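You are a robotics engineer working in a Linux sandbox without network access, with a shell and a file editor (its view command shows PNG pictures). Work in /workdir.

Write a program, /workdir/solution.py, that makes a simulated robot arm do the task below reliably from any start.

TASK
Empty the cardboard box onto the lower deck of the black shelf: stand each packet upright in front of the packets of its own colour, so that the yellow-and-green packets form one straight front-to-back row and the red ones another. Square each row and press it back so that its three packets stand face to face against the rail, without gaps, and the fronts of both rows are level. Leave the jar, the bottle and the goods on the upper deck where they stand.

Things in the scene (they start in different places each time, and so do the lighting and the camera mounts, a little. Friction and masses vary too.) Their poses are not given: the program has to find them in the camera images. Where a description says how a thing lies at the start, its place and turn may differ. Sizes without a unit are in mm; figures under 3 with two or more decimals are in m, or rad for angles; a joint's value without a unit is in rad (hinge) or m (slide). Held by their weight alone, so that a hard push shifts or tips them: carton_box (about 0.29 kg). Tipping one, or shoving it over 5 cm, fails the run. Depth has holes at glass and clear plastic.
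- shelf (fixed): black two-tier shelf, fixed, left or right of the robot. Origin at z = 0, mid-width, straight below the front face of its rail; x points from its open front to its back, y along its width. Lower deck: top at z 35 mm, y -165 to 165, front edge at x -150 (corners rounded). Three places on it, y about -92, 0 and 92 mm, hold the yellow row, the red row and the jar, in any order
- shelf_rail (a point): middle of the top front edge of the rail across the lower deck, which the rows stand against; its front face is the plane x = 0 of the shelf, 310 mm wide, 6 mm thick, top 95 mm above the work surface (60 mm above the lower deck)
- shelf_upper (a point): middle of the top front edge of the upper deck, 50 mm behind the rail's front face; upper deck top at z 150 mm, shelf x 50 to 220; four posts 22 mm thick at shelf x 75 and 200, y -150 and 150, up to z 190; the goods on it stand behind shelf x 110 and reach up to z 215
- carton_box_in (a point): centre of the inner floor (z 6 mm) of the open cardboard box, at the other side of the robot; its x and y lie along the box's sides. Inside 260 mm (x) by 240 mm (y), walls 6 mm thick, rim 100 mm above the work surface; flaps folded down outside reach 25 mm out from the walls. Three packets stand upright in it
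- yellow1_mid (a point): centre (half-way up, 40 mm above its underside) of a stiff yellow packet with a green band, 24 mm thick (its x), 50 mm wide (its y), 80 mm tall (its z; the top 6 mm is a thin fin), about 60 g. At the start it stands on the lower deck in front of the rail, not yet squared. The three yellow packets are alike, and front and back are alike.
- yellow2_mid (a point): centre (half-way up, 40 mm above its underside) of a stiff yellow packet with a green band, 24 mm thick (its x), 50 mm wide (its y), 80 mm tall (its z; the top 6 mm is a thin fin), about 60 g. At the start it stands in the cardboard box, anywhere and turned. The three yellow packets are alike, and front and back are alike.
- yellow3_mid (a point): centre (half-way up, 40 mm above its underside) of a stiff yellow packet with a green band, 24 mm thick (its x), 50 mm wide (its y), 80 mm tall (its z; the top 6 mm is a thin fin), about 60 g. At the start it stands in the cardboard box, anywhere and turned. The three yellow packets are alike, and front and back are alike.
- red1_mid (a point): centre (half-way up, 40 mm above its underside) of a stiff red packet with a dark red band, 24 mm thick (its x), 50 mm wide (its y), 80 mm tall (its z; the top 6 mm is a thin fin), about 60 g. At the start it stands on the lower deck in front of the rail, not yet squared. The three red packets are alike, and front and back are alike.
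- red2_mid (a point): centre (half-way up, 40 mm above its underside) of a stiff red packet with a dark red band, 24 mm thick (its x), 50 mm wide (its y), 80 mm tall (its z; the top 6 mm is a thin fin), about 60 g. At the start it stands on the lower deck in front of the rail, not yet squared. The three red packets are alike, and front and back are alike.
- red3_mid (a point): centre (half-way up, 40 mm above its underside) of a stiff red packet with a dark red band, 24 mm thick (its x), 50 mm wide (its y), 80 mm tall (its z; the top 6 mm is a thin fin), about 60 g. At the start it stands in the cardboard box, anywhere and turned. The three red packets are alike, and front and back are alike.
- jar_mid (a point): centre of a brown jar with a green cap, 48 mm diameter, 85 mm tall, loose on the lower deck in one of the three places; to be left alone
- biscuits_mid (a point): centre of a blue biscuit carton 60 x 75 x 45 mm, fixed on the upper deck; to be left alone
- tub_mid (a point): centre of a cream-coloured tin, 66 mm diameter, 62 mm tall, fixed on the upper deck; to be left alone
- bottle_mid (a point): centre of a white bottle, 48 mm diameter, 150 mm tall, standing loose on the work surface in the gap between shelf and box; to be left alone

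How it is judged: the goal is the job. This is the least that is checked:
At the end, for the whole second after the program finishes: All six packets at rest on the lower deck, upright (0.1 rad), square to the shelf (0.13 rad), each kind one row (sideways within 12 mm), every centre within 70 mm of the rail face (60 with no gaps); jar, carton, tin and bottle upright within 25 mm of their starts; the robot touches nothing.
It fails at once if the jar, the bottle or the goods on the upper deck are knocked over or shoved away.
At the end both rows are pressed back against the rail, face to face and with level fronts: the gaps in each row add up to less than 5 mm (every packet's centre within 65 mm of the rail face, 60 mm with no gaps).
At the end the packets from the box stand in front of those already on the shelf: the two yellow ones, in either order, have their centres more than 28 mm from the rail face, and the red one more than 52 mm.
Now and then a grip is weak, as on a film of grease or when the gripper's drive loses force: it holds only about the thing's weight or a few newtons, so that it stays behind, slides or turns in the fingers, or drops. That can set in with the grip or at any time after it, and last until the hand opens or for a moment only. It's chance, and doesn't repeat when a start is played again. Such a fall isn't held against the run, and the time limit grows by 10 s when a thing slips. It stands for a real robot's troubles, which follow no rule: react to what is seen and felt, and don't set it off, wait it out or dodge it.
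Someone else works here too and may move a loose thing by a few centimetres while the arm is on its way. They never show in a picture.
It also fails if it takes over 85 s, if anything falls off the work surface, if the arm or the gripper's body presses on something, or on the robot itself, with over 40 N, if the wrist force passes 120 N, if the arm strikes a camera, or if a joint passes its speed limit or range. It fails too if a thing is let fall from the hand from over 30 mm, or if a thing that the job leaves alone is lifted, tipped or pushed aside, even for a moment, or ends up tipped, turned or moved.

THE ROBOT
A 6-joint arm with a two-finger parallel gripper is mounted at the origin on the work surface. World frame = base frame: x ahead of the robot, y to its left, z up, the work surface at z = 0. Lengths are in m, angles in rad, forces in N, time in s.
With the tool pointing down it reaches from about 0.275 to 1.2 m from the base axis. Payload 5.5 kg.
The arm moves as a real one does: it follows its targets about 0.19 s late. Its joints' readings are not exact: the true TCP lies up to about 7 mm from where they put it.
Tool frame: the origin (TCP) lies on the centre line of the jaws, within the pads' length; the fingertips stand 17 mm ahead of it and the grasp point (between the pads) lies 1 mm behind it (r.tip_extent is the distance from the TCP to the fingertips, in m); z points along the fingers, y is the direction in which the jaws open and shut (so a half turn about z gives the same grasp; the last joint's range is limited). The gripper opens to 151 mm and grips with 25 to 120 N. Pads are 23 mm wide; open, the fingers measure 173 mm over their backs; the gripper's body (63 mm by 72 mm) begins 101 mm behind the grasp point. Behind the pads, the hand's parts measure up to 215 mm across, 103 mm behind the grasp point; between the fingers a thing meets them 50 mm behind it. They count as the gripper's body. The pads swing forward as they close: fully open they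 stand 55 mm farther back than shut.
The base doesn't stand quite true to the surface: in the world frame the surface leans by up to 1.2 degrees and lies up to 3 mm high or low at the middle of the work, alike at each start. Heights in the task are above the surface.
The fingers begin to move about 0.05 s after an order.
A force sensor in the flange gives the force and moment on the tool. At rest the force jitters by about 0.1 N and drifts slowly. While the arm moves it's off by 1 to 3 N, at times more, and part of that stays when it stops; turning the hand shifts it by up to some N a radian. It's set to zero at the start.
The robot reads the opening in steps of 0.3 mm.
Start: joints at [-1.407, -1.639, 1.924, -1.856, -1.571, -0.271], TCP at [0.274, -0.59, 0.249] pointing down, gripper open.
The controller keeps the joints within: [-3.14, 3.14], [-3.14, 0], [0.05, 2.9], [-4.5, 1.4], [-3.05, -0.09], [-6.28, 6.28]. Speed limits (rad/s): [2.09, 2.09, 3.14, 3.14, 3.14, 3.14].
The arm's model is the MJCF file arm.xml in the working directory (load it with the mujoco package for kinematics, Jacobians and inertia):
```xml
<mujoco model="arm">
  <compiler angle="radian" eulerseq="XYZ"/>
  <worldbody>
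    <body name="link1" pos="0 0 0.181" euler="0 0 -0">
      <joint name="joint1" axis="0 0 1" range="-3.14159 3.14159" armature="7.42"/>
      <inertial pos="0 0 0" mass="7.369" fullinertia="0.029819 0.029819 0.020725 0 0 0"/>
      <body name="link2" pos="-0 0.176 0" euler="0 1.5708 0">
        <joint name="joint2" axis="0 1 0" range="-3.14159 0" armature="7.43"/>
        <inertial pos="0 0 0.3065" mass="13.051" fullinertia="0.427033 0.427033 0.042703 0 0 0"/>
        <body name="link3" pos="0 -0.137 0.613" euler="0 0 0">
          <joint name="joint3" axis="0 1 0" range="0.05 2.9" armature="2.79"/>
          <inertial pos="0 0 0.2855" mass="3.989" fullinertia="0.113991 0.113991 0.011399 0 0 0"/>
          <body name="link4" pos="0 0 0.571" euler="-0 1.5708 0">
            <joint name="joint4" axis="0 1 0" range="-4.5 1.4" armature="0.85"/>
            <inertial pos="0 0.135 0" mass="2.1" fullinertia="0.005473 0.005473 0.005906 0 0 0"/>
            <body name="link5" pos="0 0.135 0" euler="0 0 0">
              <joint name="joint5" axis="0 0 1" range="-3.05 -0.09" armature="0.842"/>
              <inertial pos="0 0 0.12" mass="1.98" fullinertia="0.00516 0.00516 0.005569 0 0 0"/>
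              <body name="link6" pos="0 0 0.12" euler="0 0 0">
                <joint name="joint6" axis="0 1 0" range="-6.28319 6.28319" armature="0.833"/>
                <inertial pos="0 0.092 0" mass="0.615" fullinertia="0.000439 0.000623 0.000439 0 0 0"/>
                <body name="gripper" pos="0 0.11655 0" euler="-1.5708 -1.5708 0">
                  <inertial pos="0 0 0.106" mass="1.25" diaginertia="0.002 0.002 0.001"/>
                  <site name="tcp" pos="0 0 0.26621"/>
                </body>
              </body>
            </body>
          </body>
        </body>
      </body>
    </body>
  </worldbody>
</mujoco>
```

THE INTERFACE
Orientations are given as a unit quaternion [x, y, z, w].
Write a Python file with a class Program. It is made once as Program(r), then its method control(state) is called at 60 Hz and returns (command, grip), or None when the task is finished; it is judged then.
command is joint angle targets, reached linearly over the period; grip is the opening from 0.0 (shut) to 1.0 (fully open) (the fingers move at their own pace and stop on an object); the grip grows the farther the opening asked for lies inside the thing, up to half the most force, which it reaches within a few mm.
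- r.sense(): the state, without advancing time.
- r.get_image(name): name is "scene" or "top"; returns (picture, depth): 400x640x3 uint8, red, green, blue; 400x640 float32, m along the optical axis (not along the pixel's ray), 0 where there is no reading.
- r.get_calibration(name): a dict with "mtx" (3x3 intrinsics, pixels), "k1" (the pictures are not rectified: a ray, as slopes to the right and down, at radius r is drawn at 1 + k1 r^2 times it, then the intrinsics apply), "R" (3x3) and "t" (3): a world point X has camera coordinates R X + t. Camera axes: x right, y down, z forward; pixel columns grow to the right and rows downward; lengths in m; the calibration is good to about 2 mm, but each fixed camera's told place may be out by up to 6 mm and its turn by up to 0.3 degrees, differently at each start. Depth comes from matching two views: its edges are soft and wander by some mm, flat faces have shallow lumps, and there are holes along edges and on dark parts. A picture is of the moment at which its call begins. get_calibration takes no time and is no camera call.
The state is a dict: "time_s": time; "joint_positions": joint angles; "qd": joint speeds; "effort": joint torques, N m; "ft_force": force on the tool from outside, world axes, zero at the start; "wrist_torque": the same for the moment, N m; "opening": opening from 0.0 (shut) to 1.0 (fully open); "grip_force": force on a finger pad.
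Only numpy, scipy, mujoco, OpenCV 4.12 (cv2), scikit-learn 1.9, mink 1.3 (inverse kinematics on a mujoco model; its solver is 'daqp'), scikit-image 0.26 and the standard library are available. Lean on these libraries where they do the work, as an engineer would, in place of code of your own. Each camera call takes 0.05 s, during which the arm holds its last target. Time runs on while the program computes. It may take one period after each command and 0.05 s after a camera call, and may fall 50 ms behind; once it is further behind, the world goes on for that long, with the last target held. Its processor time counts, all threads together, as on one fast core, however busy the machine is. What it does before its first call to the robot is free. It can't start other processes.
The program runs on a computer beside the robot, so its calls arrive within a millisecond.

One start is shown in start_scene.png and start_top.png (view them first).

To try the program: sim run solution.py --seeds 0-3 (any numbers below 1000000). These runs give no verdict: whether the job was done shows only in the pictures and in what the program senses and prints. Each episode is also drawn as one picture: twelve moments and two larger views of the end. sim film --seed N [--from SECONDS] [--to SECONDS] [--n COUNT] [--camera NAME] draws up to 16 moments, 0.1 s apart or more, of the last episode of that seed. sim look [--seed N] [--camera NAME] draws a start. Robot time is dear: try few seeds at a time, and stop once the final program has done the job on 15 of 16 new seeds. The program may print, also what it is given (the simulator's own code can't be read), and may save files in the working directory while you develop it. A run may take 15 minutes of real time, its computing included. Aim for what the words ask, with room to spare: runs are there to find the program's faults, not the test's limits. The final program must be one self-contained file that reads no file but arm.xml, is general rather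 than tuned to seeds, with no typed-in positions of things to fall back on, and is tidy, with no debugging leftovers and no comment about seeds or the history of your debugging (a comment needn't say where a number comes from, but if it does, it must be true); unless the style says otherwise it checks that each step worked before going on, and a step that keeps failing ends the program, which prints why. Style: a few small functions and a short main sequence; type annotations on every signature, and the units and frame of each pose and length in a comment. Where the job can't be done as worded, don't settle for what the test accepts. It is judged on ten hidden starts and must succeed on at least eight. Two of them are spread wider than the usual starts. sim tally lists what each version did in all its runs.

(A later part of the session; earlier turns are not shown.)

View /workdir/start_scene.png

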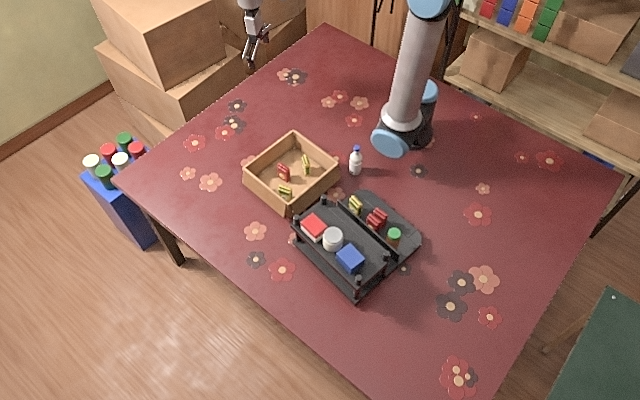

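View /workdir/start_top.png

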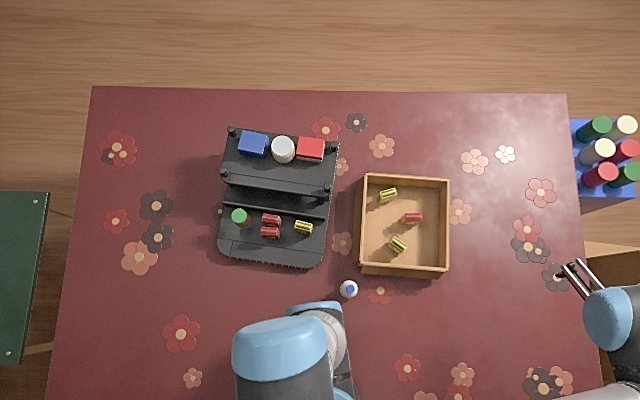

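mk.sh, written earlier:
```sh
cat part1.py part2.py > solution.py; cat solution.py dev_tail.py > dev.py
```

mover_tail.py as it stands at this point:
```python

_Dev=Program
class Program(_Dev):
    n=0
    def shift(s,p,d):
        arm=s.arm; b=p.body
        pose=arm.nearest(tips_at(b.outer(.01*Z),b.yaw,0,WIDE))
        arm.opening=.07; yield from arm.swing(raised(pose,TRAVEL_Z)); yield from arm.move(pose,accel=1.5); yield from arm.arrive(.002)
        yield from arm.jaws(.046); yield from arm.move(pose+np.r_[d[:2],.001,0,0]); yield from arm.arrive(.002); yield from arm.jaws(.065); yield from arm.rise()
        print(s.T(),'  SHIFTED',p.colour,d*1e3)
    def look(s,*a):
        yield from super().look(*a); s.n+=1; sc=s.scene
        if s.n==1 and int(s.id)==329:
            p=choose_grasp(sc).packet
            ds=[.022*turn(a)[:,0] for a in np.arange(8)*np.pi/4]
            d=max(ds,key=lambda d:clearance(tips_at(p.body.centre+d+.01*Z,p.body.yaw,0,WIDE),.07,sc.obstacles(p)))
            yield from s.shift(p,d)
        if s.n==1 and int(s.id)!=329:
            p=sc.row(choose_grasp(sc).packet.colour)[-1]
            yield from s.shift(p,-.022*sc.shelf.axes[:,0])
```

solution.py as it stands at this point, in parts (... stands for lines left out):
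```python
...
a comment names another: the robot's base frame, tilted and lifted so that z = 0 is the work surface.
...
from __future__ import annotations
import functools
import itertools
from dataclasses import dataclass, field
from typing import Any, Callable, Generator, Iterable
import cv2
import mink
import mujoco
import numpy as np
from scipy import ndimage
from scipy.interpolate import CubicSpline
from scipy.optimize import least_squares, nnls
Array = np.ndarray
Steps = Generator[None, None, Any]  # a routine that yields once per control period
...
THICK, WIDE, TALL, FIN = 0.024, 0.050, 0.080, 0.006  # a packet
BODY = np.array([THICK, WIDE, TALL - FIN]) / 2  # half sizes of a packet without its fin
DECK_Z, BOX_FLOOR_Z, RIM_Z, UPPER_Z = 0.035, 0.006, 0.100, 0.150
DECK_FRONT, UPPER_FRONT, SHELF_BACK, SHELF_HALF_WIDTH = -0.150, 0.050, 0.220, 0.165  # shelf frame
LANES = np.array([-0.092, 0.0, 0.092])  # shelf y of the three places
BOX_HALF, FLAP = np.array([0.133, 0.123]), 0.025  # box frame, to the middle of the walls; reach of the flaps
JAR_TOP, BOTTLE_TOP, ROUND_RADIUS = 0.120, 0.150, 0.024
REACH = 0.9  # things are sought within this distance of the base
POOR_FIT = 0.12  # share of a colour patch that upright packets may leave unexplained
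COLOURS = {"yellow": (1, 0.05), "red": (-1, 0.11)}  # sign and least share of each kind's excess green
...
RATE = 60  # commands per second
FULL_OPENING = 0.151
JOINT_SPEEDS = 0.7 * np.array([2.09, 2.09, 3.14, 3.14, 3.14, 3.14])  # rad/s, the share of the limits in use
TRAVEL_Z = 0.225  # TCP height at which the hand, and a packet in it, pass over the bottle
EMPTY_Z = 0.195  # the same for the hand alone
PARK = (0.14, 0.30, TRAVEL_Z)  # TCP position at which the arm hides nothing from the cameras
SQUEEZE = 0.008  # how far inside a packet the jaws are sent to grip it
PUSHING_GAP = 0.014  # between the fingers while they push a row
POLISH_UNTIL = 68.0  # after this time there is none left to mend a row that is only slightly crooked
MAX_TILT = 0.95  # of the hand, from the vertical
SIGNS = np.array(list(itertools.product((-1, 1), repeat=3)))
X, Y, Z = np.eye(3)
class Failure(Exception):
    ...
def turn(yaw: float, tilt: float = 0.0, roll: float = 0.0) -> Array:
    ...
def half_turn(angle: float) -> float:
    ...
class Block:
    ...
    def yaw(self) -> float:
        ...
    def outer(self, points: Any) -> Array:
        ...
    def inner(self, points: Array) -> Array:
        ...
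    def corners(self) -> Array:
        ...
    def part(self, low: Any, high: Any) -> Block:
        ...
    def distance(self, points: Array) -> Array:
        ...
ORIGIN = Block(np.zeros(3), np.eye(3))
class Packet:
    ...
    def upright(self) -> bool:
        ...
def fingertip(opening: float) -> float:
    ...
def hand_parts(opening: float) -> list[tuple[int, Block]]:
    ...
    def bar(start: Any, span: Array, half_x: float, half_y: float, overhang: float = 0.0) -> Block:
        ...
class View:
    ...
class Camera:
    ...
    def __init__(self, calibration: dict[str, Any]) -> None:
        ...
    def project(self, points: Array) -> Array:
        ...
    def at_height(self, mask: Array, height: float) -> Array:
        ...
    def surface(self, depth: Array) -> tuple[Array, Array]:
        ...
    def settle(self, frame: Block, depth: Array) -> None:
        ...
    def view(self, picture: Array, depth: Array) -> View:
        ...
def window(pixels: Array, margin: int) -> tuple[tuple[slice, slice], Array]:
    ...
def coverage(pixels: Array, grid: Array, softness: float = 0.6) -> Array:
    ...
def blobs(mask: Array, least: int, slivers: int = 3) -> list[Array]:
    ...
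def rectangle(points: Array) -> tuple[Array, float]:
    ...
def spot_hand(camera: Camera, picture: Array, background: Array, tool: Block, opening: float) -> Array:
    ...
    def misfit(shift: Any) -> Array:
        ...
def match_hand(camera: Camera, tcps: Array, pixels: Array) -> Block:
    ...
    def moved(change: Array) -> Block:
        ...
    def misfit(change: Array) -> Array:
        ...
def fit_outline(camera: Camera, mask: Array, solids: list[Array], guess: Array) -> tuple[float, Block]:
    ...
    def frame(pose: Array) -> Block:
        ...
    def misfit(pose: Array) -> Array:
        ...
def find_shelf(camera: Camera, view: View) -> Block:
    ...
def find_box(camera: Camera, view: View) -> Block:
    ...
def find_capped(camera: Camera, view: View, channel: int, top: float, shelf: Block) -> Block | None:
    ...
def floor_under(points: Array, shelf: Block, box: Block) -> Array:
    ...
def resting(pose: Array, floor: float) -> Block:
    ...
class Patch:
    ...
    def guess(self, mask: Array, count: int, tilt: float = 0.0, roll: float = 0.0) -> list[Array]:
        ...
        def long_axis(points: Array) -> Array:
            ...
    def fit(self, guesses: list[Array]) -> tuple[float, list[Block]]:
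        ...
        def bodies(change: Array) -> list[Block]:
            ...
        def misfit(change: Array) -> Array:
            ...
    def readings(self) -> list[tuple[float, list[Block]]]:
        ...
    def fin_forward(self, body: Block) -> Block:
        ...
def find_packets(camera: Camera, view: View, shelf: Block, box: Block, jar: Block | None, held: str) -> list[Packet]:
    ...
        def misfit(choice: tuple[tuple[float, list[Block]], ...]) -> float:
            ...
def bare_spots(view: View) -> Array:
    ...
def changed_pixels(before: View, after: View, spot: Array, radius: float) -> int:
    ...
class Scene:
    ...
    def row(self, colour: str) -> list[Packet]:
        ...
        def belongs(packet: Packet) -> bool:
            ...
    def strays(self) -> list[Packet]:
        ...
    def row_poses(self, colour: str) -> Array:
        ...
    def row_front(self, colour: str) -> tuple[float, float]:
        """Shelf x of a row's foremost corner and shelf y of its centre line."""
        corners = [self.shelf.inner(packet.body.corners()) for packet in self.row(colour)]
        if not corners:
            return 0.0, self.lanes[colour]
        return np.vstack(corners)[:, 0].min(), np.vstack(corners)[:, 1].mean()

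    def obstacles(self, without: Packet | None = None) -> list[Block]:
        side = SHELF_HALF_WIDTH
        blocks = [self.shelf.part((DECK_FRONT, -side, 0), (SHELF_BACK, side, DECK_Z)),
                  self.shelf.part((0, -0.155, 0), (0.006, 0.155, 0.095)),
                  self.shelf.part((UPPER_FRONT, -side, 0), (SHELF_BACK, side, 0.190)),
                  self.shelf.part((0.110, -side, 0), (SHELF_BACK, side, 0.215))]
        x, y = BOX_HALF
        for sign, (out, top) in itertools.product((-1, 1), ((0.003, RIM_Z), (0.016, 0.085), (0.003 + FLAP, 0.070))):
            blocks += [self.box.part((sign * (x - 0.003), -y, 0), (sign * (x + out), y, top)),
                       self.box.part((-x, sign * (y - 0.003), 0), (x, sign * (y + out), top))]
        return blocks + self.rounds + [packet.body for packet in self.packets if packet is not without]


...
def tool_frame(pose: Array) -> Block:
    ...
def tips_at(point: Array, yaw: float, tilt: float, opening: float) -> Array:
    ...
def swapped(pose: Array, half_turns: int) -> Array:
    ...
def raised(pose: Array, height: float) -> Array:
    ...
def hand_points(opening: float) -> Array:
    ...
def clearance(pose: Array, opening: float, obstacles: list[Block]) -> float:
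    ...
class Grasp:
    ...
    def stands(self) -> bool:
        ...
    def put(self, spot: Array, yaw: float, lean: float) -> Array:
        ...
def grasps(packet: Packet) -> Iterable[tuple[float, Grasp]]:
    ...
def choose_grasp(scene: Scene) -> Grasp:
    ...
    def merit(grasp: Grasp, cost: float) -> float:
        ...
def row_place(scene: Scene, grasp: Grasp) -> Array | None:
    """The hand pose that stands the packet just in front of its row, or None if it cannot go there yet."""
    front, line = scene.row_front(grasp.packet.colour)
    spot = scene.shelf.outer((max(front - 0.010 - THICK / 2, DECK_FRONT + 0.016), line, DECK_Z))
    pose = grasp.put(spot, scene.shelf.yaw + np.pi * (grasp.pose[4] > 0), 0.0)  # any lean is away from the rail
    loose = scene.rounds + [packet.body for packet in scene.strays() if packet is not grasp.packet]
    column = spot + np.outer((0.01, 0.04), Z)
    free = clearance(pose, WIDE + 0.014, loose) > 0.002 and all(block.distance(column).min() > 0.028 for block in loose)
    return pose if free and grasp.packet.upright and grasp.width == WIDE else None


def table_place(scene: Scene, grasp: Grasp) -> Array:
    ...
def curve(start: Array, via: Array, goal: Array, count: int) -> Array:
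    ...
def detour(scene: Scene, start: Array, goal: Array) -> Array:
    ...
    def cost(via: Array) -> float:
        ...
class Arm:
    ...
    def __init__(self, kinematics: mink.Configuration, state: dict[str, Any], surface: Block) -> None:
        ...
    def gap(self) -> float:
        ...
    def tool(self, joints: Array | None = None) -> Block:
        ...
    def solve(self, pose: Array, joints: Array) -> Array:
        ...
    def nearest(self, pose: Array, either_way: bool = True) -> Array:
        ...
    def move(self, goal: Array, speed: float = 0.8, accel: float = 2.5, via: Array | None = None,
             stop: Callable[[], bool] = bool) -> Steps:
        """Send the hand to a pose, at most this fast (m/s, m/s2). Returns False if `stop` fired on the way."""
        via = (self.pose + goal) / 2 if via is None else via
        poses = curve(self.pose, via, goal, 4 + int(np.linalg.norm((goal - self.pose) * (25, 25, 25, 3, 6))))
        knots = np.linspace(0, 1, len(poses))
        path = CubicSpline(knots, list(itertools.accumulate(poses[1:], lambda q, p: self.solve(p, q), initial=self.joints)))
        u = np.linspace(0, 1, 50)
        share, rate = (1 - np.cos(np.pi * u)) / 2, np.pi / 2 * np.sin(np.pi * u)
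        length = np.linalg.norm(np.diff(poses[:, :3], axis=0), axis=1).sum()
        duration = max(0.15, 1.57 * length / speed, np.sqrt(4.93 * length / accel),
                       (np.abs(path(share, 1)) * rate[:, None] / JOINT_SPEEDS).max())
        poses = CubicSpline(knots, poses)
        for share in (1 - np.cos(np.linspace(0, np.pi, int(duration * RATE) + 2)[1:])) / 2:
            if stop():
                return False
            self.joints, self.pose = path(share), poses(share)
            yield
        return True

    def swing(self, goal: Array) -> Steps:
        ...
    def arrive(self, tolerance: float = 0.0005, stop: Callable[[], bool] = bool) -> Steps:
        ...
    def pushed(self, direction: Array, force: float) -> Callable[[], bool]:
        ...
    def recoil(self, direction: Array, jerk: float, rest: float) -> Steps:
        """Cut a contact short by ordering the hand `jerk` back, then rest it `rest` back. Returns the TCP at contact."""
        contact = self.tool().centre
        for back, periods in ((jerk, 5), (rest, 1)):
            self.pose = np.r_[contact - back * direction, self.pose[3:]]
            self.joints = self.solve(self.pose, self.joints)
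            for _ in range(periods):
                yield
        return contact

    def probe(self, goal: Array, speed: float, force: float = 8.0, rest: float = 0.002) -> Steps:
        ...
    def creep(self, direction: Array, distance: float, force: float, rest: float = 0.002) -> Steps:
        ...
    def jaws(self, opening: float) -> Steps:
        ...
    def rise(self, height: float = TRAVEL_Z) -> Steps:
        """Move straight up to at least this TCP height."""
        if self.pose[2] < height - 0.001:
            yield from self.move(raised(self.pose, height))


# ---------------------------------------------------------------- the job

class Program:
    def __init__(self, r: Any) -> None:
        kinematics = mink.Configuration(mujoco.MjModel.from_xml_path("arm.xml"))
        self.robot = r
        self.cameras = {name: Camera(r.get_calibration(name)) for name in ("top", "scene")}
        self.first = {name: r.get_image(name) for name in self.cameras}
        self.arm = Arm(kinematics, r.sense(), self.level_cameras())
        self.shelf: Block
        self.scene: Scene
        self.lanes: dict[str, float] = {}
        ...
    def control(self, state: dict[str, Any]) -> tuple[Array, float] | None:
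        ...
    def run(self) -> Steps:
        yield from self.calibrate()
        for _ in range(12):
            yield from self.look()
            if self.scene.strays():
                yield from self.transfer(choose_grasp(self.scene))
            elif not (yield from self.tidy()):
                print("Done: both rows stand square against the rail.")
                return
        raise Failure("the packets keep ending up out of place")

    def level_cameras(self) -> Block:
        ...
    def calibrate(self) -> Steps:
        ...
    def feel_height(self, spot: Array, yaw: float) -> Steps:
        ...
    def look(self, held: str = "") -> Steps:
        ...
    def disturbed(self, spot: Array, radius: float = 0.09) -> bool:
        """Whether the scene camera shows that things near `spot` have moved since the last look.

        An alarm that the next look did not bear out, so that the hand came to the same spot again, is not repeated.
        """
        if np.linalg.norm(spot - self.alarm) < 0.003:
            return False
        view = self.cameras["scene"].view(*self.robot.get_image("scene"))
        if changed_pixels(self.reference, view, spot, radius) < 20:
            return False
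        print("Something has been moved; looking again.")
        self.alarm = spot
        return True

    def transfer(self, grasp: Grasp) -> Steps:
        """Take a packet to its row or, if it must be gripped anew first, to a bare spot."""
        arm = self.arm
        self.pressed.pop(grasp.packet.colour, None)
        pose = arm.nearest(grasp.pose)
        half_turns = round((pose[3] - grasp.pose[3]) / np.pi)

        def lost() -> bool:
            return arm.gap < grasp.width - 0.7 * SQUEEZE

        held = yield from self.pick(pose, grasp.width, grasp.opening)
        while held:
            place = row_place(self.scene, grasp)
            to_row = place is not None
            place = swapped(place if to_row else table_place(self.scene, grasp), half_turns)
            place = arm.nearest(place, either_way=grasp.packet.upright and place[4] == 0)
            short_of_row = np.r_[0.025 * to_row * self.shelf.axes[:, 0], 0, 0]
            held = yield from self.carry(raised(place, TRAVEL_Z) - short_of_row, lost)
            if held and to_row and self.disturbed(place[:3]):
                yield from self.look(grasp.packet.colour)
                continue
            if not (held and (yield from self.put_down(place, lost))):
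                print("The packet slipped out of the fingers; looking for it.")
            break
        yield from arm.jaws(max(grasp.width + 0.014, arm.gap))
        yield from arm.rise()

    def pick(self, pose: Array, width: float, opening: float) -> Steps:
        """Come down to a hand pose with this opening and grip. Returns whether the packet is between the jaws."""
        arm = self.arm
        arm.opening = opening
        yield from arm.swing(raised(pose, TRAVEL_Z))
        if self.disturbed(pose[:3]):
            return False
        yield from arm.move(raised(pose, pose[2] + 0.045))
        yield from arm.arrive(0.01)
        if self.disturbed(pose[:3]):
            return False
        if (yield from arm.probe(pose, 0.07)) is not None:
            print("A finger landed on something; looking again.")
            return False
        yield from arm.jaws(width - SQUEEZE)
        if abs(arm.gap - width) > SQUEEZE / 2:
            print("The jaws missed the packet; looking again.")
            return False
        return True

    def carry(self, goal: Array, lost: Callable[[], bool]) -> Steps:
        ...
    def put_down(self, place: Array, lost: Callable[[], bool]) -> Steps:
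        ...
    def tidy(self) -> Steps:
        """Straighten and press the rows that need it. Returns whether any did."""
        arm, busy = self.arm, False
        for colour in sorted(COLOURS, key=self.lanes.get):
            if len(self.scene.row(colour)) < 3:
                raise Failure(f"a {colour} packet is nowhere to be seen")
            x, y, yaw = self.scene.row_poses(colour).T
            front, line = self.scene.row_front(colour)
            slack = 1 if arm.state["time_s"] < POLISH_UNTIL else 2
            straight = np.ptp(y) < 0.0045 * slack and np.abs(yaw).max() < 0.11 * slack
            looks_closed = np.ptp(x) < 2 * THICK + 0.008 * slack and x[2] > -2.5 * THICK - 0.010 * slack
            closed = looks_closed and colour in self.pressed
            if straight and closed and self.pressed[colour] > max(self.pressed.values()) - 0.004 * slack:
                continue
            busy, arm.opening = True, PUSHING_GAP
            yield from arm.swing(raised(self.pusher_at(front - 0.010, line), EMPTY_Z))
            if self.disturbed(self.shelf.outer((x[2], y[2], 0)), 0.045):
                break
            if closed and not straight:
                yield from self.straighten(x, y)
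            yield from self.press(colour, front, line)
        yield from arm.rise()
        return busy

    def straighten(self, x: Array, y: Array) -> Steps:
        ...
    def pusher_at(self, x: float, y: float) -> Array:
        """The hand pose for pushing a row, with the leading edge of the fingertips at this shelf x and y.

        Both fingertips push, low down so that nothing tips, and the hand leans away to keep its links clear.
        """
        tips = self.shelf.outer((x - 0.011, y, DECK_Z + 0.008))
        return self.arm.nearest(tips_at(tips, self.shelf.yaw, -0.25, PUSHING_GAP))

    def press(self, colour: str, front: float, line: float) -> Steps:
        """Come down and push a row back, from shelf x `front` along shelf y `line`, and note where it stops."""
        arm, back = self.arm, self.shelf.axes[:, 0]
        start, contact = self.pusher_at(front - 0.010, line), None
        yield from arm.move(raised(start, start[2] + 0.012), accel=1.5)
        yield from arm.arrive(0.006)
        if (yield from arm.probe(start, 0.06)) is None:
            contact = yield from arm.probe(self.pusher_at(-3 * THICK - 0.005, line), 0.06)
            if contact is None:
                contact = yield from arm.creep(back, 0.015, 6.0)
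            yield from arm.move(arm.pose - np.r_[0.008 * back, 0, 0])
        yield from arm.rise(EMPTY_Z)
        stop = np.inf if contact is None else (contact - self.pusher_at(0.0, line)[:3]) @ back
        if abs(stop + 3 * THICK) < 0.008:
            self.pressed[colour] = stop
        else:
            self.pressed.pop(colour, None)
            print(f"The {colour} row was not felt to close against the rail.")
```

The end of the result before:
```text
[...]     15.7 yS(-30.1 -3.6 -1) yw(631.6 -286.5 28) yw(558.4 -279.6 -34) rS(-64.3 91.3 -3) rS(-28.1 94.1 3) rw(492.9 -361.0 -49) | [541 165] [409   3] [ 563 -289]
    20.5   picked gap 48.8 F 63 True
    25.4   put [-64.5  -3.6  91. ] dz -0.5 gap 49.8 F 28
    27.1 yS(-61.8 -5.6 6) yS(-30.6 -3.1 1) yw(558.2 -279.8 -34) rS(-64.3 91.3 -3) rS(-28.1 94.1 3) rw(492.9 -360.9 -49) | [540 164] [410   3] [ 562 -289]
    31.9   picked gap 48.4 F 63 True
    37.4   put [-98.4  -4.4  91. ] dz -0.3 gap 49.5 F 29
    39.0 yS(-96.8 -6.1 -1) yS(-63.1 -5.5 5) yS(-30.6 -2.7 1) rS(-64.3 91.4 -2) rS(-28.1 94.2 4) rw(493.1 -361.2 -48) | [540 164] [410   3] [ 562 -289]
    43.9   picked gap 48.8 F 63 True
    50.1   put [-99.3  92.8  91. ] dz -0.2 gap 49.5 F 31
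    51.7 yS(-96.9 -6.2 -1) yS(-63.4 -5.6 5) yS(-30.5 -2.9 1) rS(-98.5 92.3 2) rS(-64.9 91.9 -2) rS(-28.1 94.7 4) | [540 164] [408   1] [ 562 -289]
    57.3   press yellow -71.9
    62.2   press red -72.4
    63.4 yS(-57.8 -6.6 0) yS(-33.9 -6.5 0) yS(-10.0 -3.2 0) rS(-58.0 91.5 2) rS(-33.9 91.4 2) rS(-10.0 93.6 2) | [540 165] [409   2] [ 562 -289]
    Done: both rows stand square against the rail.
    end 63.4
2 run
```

```bash
cd /workdir && python - <<'E'
def sub(f, pairs):
    s=open(f).read()
    for a,b in pairs:
        assert s.count(a)==1,(f,a,s.count(a))
        s=s.replace(a,b)
    open(f,'w').write(s)
sub('part1.py',[("LANES = ","FOREMOST = DECK_FRONT + 0.012  # least shelf x of the centre of a packet that stands wholly on the deck\nLANES = ")])
sub('part2.py',[
("""        path = CubicSpline(knots, list(itertools.accumulate(poses[1:], lambda q, p: self.solve(p, q), initial=self.joints)))
""","""        joints = [self.joints]
        for pose in poses[1:]:
            joints.append(self.solve(pose, joints[-1]))
        path = CubicSpline(knots, joints)
"""),
("""Cut a contact short by ordering the hand `jerk` back, then rest it `rest` back. Returns the TCP at contact.""",
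 """Cut a contact short: order the hand `jerk` back, then only `rest` back. Returns the TCP at contact."""),
("spot, radius) < 20:","spot, radius) < 12:"),
("""    def obstacles(self, without""",'''    def crowded(self, colour: str) -> bool:
        """Whether an unfinished row reaches so far forward that no packet fits in front of it."""
        return len(self.row(colour)) < 3 and self.row_front(colour)[0] < FOREMOST + THICK / 2 + 0.005

    def obstacles(self, without'''),
("max(front - 0.010 - THICK / 2, DECK_FRONT + 0.016)","max(front - 0.010 - THICK / 2, FOREMOST)"),
("""    return pose if free and grasp.packet.upright and grasp.width == WIDE else None
""",'''    ready = grasp.packet.upright and grasp.width == WIDE and not scene.crowded(grasp.packet.colour)
    return pose if free and ready else None


def gap_place(scene: Scene, grasp: Grasp) -> Array | None:
    """The hand pose that slides a packet back into its row, if it stands part of the way out of it."""
    x, y, _ = scene.shelf.inner(grasp.packet.body.centre)
    front, line = scene.row_front(grasp.packet.colour)
    if not (grasp.packet.upright and grasp.width == WIDE and front < x < 0 and abs(y - line) < WIDE):
        return None
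    yaw = grasp.pose[3] + half_turn(scene.shelf.yaw - grasp.pose[3])
    return grasp.put(scene.shelf.outer((x, line, DECK_Z + 0.001)), yaw, 0.0)
'''),
("""            if self.scene.strays():
                yield from self.transfer""","""            if crowded := next(filter(self.scene.crowded, COLOURS), None):
                if (yield from self.approach(crowded)):
                    yield from self.press(crowded)
            elif self.scene.strays():
                yield from self.transfer"""),
("""            front, line = self.scene.row_front(colour)
            slack""","            slack"),
("""            busy, arm.opening = True, PUSHING_GAP
            yield from arm.swing(raised(self.pusher_at(front - 0.010, line), EMPTY_Z))
            if self.disturbed(self.shelf.outer((x[2], y[2], 0)), 0.045):
                break
""","""            busy = True
            if not (yield from self.approach(colour)):
                break
"""),
("""            yield from self.press(colour, front, line)
        yield from arm.rise()
""","""            yield from self.press(colour)
"""),
("        arm, busy = self.arm, False\n","        busy = False\n"),
("slack = 1 if arm.state","slack = 1 if self.arm.state"),
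('''    def press(self, colour: str, front: float, line: float) -> Steps:
        """Come down and push a row back, from shelf x `front` along shelf y `line`, and note where it stops."""
        arm, back = self.arm, self.shelf.axes[:, 0]
''','''    def approach(self, colour: str) -> Steps:
        """Bring the fingers above the front of a row. Returns whether the row still stands as it was seen."""
        front, line = self.scene.row_front(colour)
        self.arm.opening = PUSHING_GAP
        yield from self.arm.swing(raised(self.pusher_at(front - 0.010, line), EMPTY_Z))
        return not self.disturbed(self.shelf.outer((front + THICK / 2, line, 0)), 0.045)

    def press(self, colour: str) -> Steps:
        """Come down in front of a row, push it back until it is felt to stop, and note where that was."""
        arm, back, length = self.arm, self.shelf.axes[:, 0], THICK * len(self.scene.row(colour))
        front, line = self.scene.row_front(colour)
'''),
("self.pusher_at(-3 * THICK - 0.005, line)","self.pusher_at(-length - 0.005, line)"),
("abs(stop + 3 * THICK)","abs(stop + length)"),
])
s=open('part2.py').read()
i=s.index("    def transfer(self"); j=s.index("    def pick(self")
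s=s[:i]+'''    def transfer(self, grasp: Grasp) -> Steps:
        """Grip a stray packet, take it where it belongs and let go."""
        arm = self.arm
        self.pressed.pop(grasp.packet.colour, None)
        pose, gap = arm.nearest(grasp.pose), gap_place(self.scene, grasp)
        half_turns = round((pose[3] - grasp.pose[3]) / np.pi)
        if (yield from self.pick(pose, grasp.width, grasp.opening)):
            if gap is not None:
                yield from arm.probe(swapped(gap, half_turns), 0.06)
            elif not (yield from self.deliver(grasp, half_turns)):
                print("The packet slipped out of the fingers; looking for it.")
        yield from arm.jaws(max(grasp.width + 0.014, arm.gap))
        yield from arm.rise()

    def deliver(self, grasp: Grasp, half_turns: int) -> Steps:
        """Set the held packet in front of its row or, if it must be gripped anew first, on a bare spot.

        The hand is `half_turns` from the grasp's pose. Returns whether the packet was held to the end.
        """
        def lost() -> bool:
            return self.arm.gap < grasp.width - 0.7 * SQUEEZE

        while True:
            place = row_place(self.scene, grasp)
            to_row = place is not None
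            place = swapped(place if to_row else table_place(self.scene, grasp), half_turns)
            place = self.arm.nearest(place, either_way=grasp.packet.upright and place[4] == 0)
            short_of_row = np.r_[0.025 * to_row * self.shelf.axes[:, 0], 0, 0]
            if not (yield from self.carry(raised(place, TRAVEL_Z) - short_of_row, lost)):
                return False
            if not (to_row and self.disturbed(place[:3])):
                return (yield from self.put_down(place, lost))
            yield from self.look(grasp.packet.colour)

'''+s[j:]
open('part2.py','w').write(s)
s=open('mover_tail.py').read()
i=s.index("        if s.n==1 and int(s.id)==329")
s=s[:i]+'''        if s.n==1 and int(s.id)==329:
            yield from s.shift(sc.row('yellow')[0],-.048*sc.shelf.axes[:,0])
        if s.n==2 and int(s.id)!=329:
            yield from s.shift(sc.row('yellow')[0],.025*sc.shelf.axes[:,1])
'''
open('mover_tail.py','w').write(s)
E
sh mk.sh; awk 'length>120{print FNR": "$0}' solution.py
cat dev.py mover_tail.py > mov.py; sim run mov.py --seeds 16-17 > o.txt; cut -c1-175 o.txt | grep -v 'plan\|drawn\|printed'
```

```text
seed 16: ran (76.34 s, 1.96 s of it while the program computed)
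  peaks (forces smoothed over 0.04 s; joint_speed as a share of its limit): {'wrist_N': 25.87, 'joint_speed': 0.68}
    id 872
    7.9 cal [3.5 8.2 0.7] dz -1.8 shelf [ 491.  -273.2] -2.9
    9.7 yS(-36.6 88.5 -6) yw(410.9 294.9 54) yw(570.9 213.2 41) rS(-59.1 -98.1 -2) rS(-23.1 -97.1 -1) rw(530.5 321.9 -85) | [ 466 -269] [363 -10] [494 246]
    13.2   picked gap 49.8 F 62 True
    18.0   put [-73.   88.5  91. ] dz 0.0 gap 50.9 F 29
    20.5 yS(-72.6 87.4 5) yS(-36.6 88.5 -7) yw(570.6 213.2 41) rS(-59.0 -98.0 -2) rS(-23.0 -97.2 -1) rw(530.4 322.0 -85) | [ 466 -268] [363  -9] [493 246]
    25.1   SHIFTED yellow [ 1.2 25.   0. ]
    28.3   picked gap 48.8 F 63 True
         changed 12
    Something has been moved; looking again.
    32.4 yS(-72.7 87.9 4) yS(-36.2 113.1 -6) rS(-59.1 -98.3 -3) rS(-23.1 -97.0 -1) rw(530.4 322.0 -85) | [ 466 -268] [366 -10] [494 246]
    37.3   put [-108.6   87.9   91. ] dz -0.5 gap 49.8 F 26
    39.8 yS(-107.1 87.8 3) yS(-73.0 87.9 3) yS(-36.2 113.1 -6) rS(-59.1 -98.1 -2) rS(-23.1 -97.1 -1) rw(530.5 321.9 -85) | [ 465 -268] [363 -10] [493 246]
    44.2   picked gap 48.4 F 63 True
    47.6 yS(-107.0 87.8 3) yS(-73.0 87.6 4) yS(-36.9 87.4 -3) rS(-59.0 -98.0 -2) rS(-23.0 -97.2 -1) rw(530.4 321.9 -85) | [ 465 -270] [364 -10] [494 246]
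    51.8   picked gap 48.8 F 63 True
    57.5   put [-94.1 -97.6  91. ] dz -0.3 gap 49.8 F 17
    60.4 yS(-107.1 87.6 3) yS(-73.0 87.6 4) yS(-36.9 87.4 -3) rS(-94.8 -97.5 -1) rS(-59.5 -98.2 -3) rS(-23.1 -97.2 -2) | [ 466 -268] [363  -9] [493 246]
    67.5   press red -70.9
    72.7   press yellow -73.7
    74.6 yS(-63.0 88.0 -0) yS(-38.6 88.3 1) yS(-14.4 88.4 2) rS(-59.5 -97.0 -2) rS(-35.5 -98.2 -2) rS(-11.1 -97.2 -0) | [ 465 -267] [364 -11] [493 246]
    Done: both rows stand square against the rail.
    end 74.6
seed 17: ran (69.77 s, 2.1 s of it while the program computed)
  peaks (forces smoothed over 0.04 s; joint_speed as a share of its limit): {'wrist_N': 25.64, 'joint_speed': 0.67}
    id 329
    7.4 cal [ 6.5 -3.3  3.9] dz -1.0 shelf [567.  254.9] -3.7
    8.3 yS(-30.2 -3.5 -1) yw(631.6 -307.3 27) yw(558.2 -279.4 -34) rS(-64.3 91.5 -3) rS(-28.0 94.3 3) rw(492.6 -360.7 -48) | [539 166] [408   2] [ 562 -289]
    12.2   SHIFTED yellow [-47.9   3.1  -0. ]
    15.7   picked gap 48.8 F 63 True
         changed 246
    Something has been moved; looking again.
    19.0 yS(-77.1 -5.0 -1) yw(558.0 -279.4 -34) rS(-64.2 91.2 -3) rS(-28.0 94.5 3) rw(492.9 -360.8 -48) | [539 164] [408   2] [ 563 -289]
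    23.3   put [-111.5   -5.    91. ] dz -0.7 gap 49.8 F 33
    24.9 yS(-109.3 -6.9 2) yS(-77.6 -4.8 -1) yw(558.0 -279.4 -34) rS(-64.2 91.2 -3) rS(-28.0 94.4 3) rw(492.7 -360.7 -48) | [538 165] [409   4] [ 561 -289]
    31.4   press yellow -47.1
    32.4 yS(-33.5 -8.0 -1) yS(-9.7 -4.8 -1) yw(558.0 -279.4 -34) rS(-64.4 91.1 -2) rS(-28.1 95.3 4) rw(492.7 -360.8 -49) | [539 166] [408   1] [ 562 -289]
    37.1   picked gap 48.8 F 63 True
    42.8   put [-67.9  -6.4  91. ] dz -0.5 gap 49.8 F 18
    44.5 yS(-66.9 -7.8 -1) yS(-34.1 -7.3 -1) yS(-10.1 -4.4 -1) rS(-64.5 91.1 -2) rS(-28.2 95.2 4) rw(492.9 -361.0 -49) | [540 166] [409   4] [ 562 -289]
    49.3   picked gap 48.8 F 63 True
    55.5   put [-99.6  93.2  91. ] dz -0.3 gap 49.8 F 23
    57.1 yS(-66.9 -7.8 -1) yS(-34.2 -7.5 0) yS(-10.3 -4.3 -0) rS(-99.3 93.6 4) rS(-65.1 91.5 -2) rS(-28.2 95.6 4) | [539 165] [409   3] [ 561 -289]
    62.1   press yellow -71.2
    67.1   press red -71.6
    68.1 yS(-57.5 -8.0 -1) yS(-33.6 -7.7 -1) yS(-9.8 -4.8 -1) rS(-58.3 92.9 2) rS(-34.3 92.0 2) rS(-9.9 94.0 2) | [539 166] [409   1] [ 561 -289]
    Done: both rows stand square against the rail.
    end 68.1
2 run
```

```bash
cd /workdir && python - <<'E'
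s=open('part2.py').read()
s=s.replace('''class Program:
    def __init__''','''class Program:
    """Looks, does the one thing the scene calls for, and looks again, until both rows are right."""

    def __init__''')
open('part2.py','w').write(s)
E
sh mk.sh; python -m pyflakes solution.py; python - <<'E'
import ast,re
src=open('/workdir/solution.py').read(); t=ast.parse(src)
for n in ast.walk(t):
    if isinstance(n,ast.FunctionDef):
        if n.returns is None or any(a.annotation is None and a.arg!='self' for a in n.args.args): print('annot',n.name)
        if len(re.findall(r'\b'+n.name+r'\b',src))<2: print('unused',n.name)
for w in set(re.findall(r'\b[A-Z][A-Z_]+\b',src)):
    if len(re.findall(r'\b'+w+r'\b',src))<2: print('once',w)
E
cat dev.py topple_tail.py > top.py; sim run top.py --seeds 2 > o.txt; cut -c1-175 o.txt | grep -v 'drawn\|printed'
```

```bash
cd /workdir && sim run solution.py --seeds 100-103
```

```text
once CC_STAT_AREA
once MORPH_OPEN
seed 2: ran (81.03 s, 1.92 s of it while the program computed)
  peaks (forces smoothed over 0.04 s; joint_speed as a share of its limit): {'wrist_N': 44.01, 'joint_speed': 0.68}
    id 441
    7.4 cal [-6.7  1.8 -0.5] dz -1.3 shelf [558.1 318.4] -6.1
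    8.3 yS(-25.5 -1.1 -3) yw(621.6 -181.7 -19) yw(537.8 -160.0 -14) rS(-59.0 -92.3 3) rS(-26.2 -91.7 7) rw(493.7 -270.7 75) | [540 412] [448  21] [ 533 -205]
    13.1   picked gap 21.6 F 61 True
    19.0 yS(-25.5 -1.1 -3) yw!90(482.3 -433.8 -62) yw(537.7 -159.9 -14) rS(-59.1 -92.2 4) rS(-26.4 -91.6 6) rw(493.8 -270.8 74) | [538 412] [449  22] [ 532 -205]
    19.0   plan yellow [ 477.7 -448.7   28.2] tilt 0.80 lean 1.57 w 24 open 48 room 78.6
    25.2   picked gap 22.3 F 60 True
    28.9   put [-101.6 -784.9   52.5] dz 7.3 gap 23.3 F 27
    31.4 yS(-25.5 -1.0 -3) yw(537.7 -159.9 -14) yw(374.7 -450.7 -16) rS(-59.1 -92.5 2) rS(-26.2 -91.6 6) rw(493.8 -270.8 74) | [539 412] [448  22] [ 533 -205]
    31.4   plan yellow [ 374.7 -450.7   56. ] tilt 0.00 lean 0.00 w 50 open 74 room 80.0
         changed 11
    36.4   picked gap 48.8 F 63 True
    43.0   put [-60.7  -1.   91. ] dz -2.4 gap 49.8 F 19
    44.6 yS(-59.4 0.2 2) yS(-25.4 -1.0 -3) yw(537.8 -159.8 -13) rS(-59.1 -92.3 3) rS(-26.4 -91.6 6) rw(493.6 -270.8 74) | [540 412] [446  23] [ 533 -205]
    44.6   plan yellow [ 537.8 -159.8   62. ] tilt 0.00 lean 0.00 w 50 open 74 room 16.2
    49.0   picked gap 48.8 F 63 True
    54.5   put [-94.1  -0.4  91. ] dz -0.9 gap 49.8 F 25
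    56.1 yS(-94.1 -2.5 -5) yS(-59.9 0.8 2) yS(-25.1 -0.4 -3) rS(-59.0 -92.2 3) rS(-26.2 -91.6 6) rw(493.9 -270.7 75) | [540 411] [450  22] [ 533 -205]
    56.1   plan red [ 493.9 -270.7   62. ] tilt 0.00 lean 0.00 w 50 open 74 room 26.8
    61.0   picked gap 49.1 F 62 True
    66.6   put [-94.4 -91.9  91. ] dz -0.8 gap 49.5 F 25
    68.2 yS(-94.0 -0.9 -4) yS(-60.1 0.4 3) yS(-25.3 -0.6 -3) rS(-90.9 -91.2 0) rS(-60.0 -92.2 3) rS(-26.3 -91.5 7) | [540 411] [445  21] [ 532 -205]
    73.6   press red -72.0
    78.4   press yellow -72.0
    79.3 yS(-58.9 0.7 1) yS(-35.0 -0.9 1) yS(-11.1 -0.5 1) rS(-58.5 -92.1 -4) rS(-34.7 -93.7 -4) rS(-10.6 -91.2 -4) | [538 413] [448  22] [ 533 -205]
    Done: both rows stand square against the rail.
    end 79.3
1 run
```

```text
seed 100: ran (64.6 s, 1.75 s of it while the program computed)
  peaks (forces smoothed over 0.04 s; joint_speed as a share of its limit): {'wrist_N': 28.01, 'joint_speed': 0.67}
  printed:
    Done: both rows stand square against the rail.
seed 101: ran (59.39 s, 1.43 s of it while the program computed)
  peaks (forces smoothed over 0.04 s; joint_speed as a share of its limit): {'wrist_N': 23.94, 'joint_speed': 0.69}
  printed:
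    Done: both rows stand square against the rail.
seed 102: ran (54.33 s, 1.32 s of it while the program computed)
  peaks (forces smoothed over 0.04 s; joint_speed as a share of its limit): {'wrist_N': 26.28, 'joint_speed': 0.66}
  printed:
    Done: both rows stand square against the rail.
seed 103: ran (60.68 s, 1.38 s of it while the program computed)
  peaks (forces smoothed over 0.04 s; joint_speed as a share of its limit): {'wrist_N': 28.84, 'joint_speed': 0.68}
  printed:
    Done: both rows stand square against the rail.
seed 100 drawn, picture: /workdir/pics/film_54_100.png
seed 101 drawn, picture: /workdir/pics/film_54_101.png
seed 102 drawn, picture: /workdir/pics/film_54_102.png
seed 103 drawn, picture: /workdir/pics/film_54_103.png
4 run
```

View /workdir/pics/film_54_100.png

```bash
cd /workdir && sim run solution.py --seeds 104-109
```

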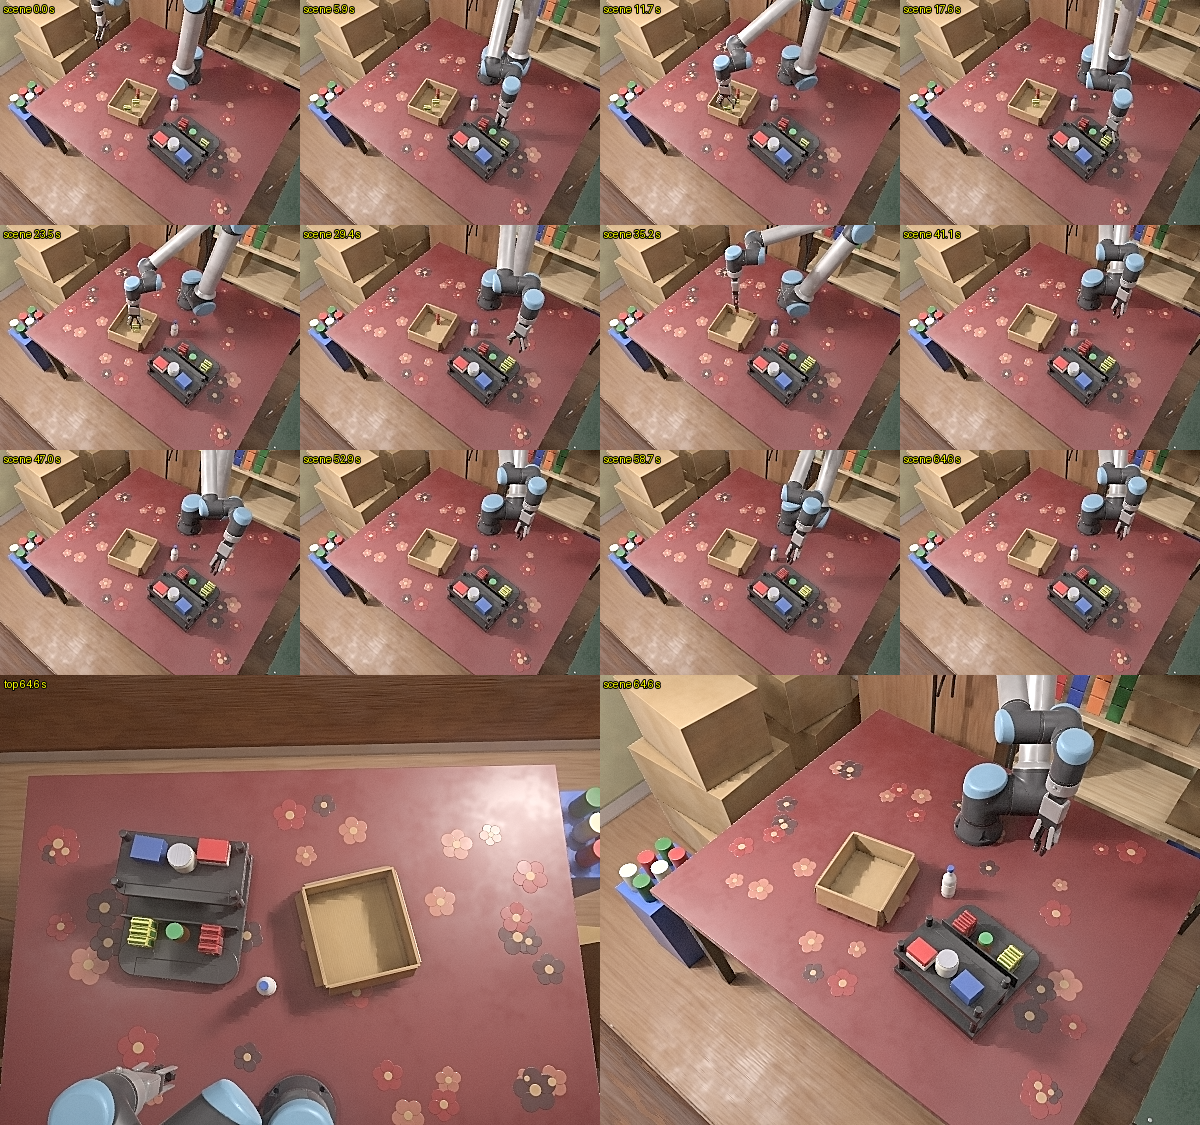

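```text
seed 104: ran (55.33 s, 1.43 s of it while the program computed)
  peaks (forces smoothed over 0.04 s; joint_speed as a share of its limit): {'wrist_N': 26.06, 'joint_speed': 0.67}
  printed:
    Done: both rows stand square against the rail.
seed 105: ran (55.62 s, 1.35 s of it while the program computed)
  peaks (forces smoothed over 0.04 s; joint_speed as a share of its limit): {'wrist_N': 26.82, 'joint_speed': 0.68}
  printed:
    Done: both rows stand square against the rail.
seed 106: ran (9.16 s, 0.17 s of it while the program computed)
  peaks (forces smoothed over 0.04 s; joint_speed as a share of its limit): {'wrist_N': 28.66, 'joint_speed': 0.66}
  printed:
    Stopped: the hand is not where the top camera should see it.
seed 107: ran (66.94 s, 1.52 s of it while the program computed)
  peaks (forces smoothed over 0.04 s; joint_speed as a share of its limit): {'wrist_N': 27.78, 'joint_speed': 0.67}
  printed:
    Done: both rows stand square against the rail.
seed 108: ran (58.2 s, 1.38 s of it while the program computed)
  peaks (forces smoothed over 0.04 s; joint_speed as a share of its limit): {'wrist_N': 27.73, 'joint_speed': 0.67}
  printed:
    Done: both rows stand square against the rail.
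seed 109: ran (61.99 s, 1.41 s of it while the program computed)
  peaks (forces smoothed over 0.04 s; joint_speed as a share of its limit): {'wrist_N': 20.25, 'joint_speed': 0.69}
  printed:
    Done: both rows stand square against the rail.
seed 104 drawn, picture: /workdir/pics/film_60_104.png
seed 105 drawn, picture: /workdir/pics/film_60_105.png
seed 106 drawn, picture: /workdir/pics/film_60_106.png
seed 107 drawn, picture: /workdir/pics/film_60_107.png
seed 108 drawn, picture: /workdir/pics/film_60_108.png
seed 109 drawn, picture: /workdir/pics/film_60_109.png
6 run
```

```bash
cd /workdir && cat > cal_tail.py <<'E'

_sh=spot_hand; SH=[]
def spot_hand(camera,picture,background,tool,opening):
    p=_sh(camera,picture,background,tool,opening); print('spot',p,'nominal',camera.project(tool.centre),tool.centre*1e3,opening*1e3)
    SH.append((camera.frame.centre,camera.frame.axes,picture,background,tool.centre,tool.axes,opening,p)); pickle.dump(SH,open('data/sh.pkl','wb')); return p
_D=Program
class Program(_D):
    def run(s): yield from s.calibrate()
    def dump(s): pickle.dump(dict(pics=s.rr.pics,cal={n:s.rr.get_calibration(n) for n in s.cameras}),open('data/c.pkl','wb'))
E
cat dev.py cal_tail.py > calt.py; sim run calt.py --seeds 106; python - <<'E'
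import pickle,cv2,numpy as np
from solution import *
SH=pickle.load(open('data/sh.pkl','rb')); d=pickle.load(open('data/c.pkl','rb'))
cam=Camera(d['cal']['top']); rows=[]
for c,a,pic,bg,tc,ta,op,p in SH:
    cam.frame=Block(c,a); tool=Block(tc,ta); m=cam.project(tool.outer(-.075*Z)).astype(int); k=5
    cr=lambda im: cv2.resize(np.pad(im,((50,50),(50,50),(0,0)))[m[1]:m[1]+100,m[0]:m[0]+100],None,fx=k,fy=k,interpolation=cv2.INTER_CUBIC)
    A=cr(pic);B=A.copy(); sh=p-cam.project(tc)
    for s,part in hand_parts(op):
        q=(cam.project(tool.outer(part.corners()))+sh-m+50.5)*k
        cv2.polylines(B,[cv2.convexHull(q.astype(np.int32))],True,(0,255,0),1)
    rows.append(np.hstack([A,B,cr(bg)]))
cv2.imwrite('v.png',np.vstack(rows)[...,::-1])
E
```

View /workdir/pics/film_60_106.png

```text
seed 106: ran (9.21 s, 0.23 s of it while the program computed)
  peaks (forces smoothed over 0.04 s; joint_speed as a share of its limit): {'wrist_N': 23.84, 'joint_speed': 0.66}
  printed:
    id 407
    spot [388.2 230.4] nominal [385.4 229.4] [ 451.9 -172.8  210. ] 74.91923076923077
    spot [202.  198.7] nominal [198.4 199.5] [514.  337.5 210. ] 74.91923076923077
    7.8 cal [0.4 6.3 2.1] dz -1.0 shelf [ 576.5 -165.9] -0.6
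    end 7.8
seed 106 drawn, picture: /workdir/pics/film_61_106.png
1 run
```

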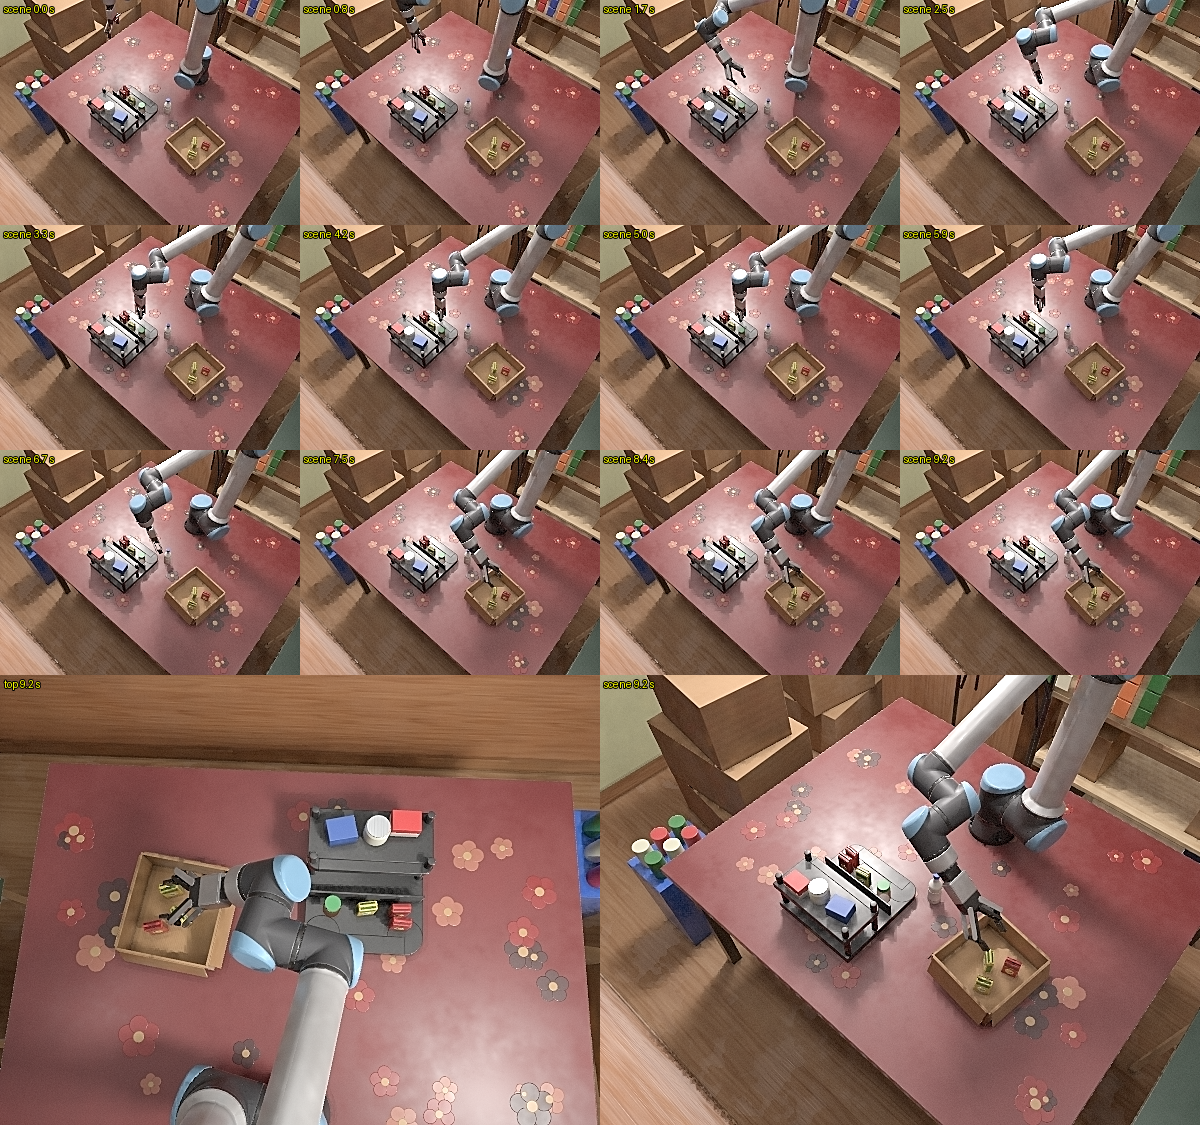

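View /workdir/v.png

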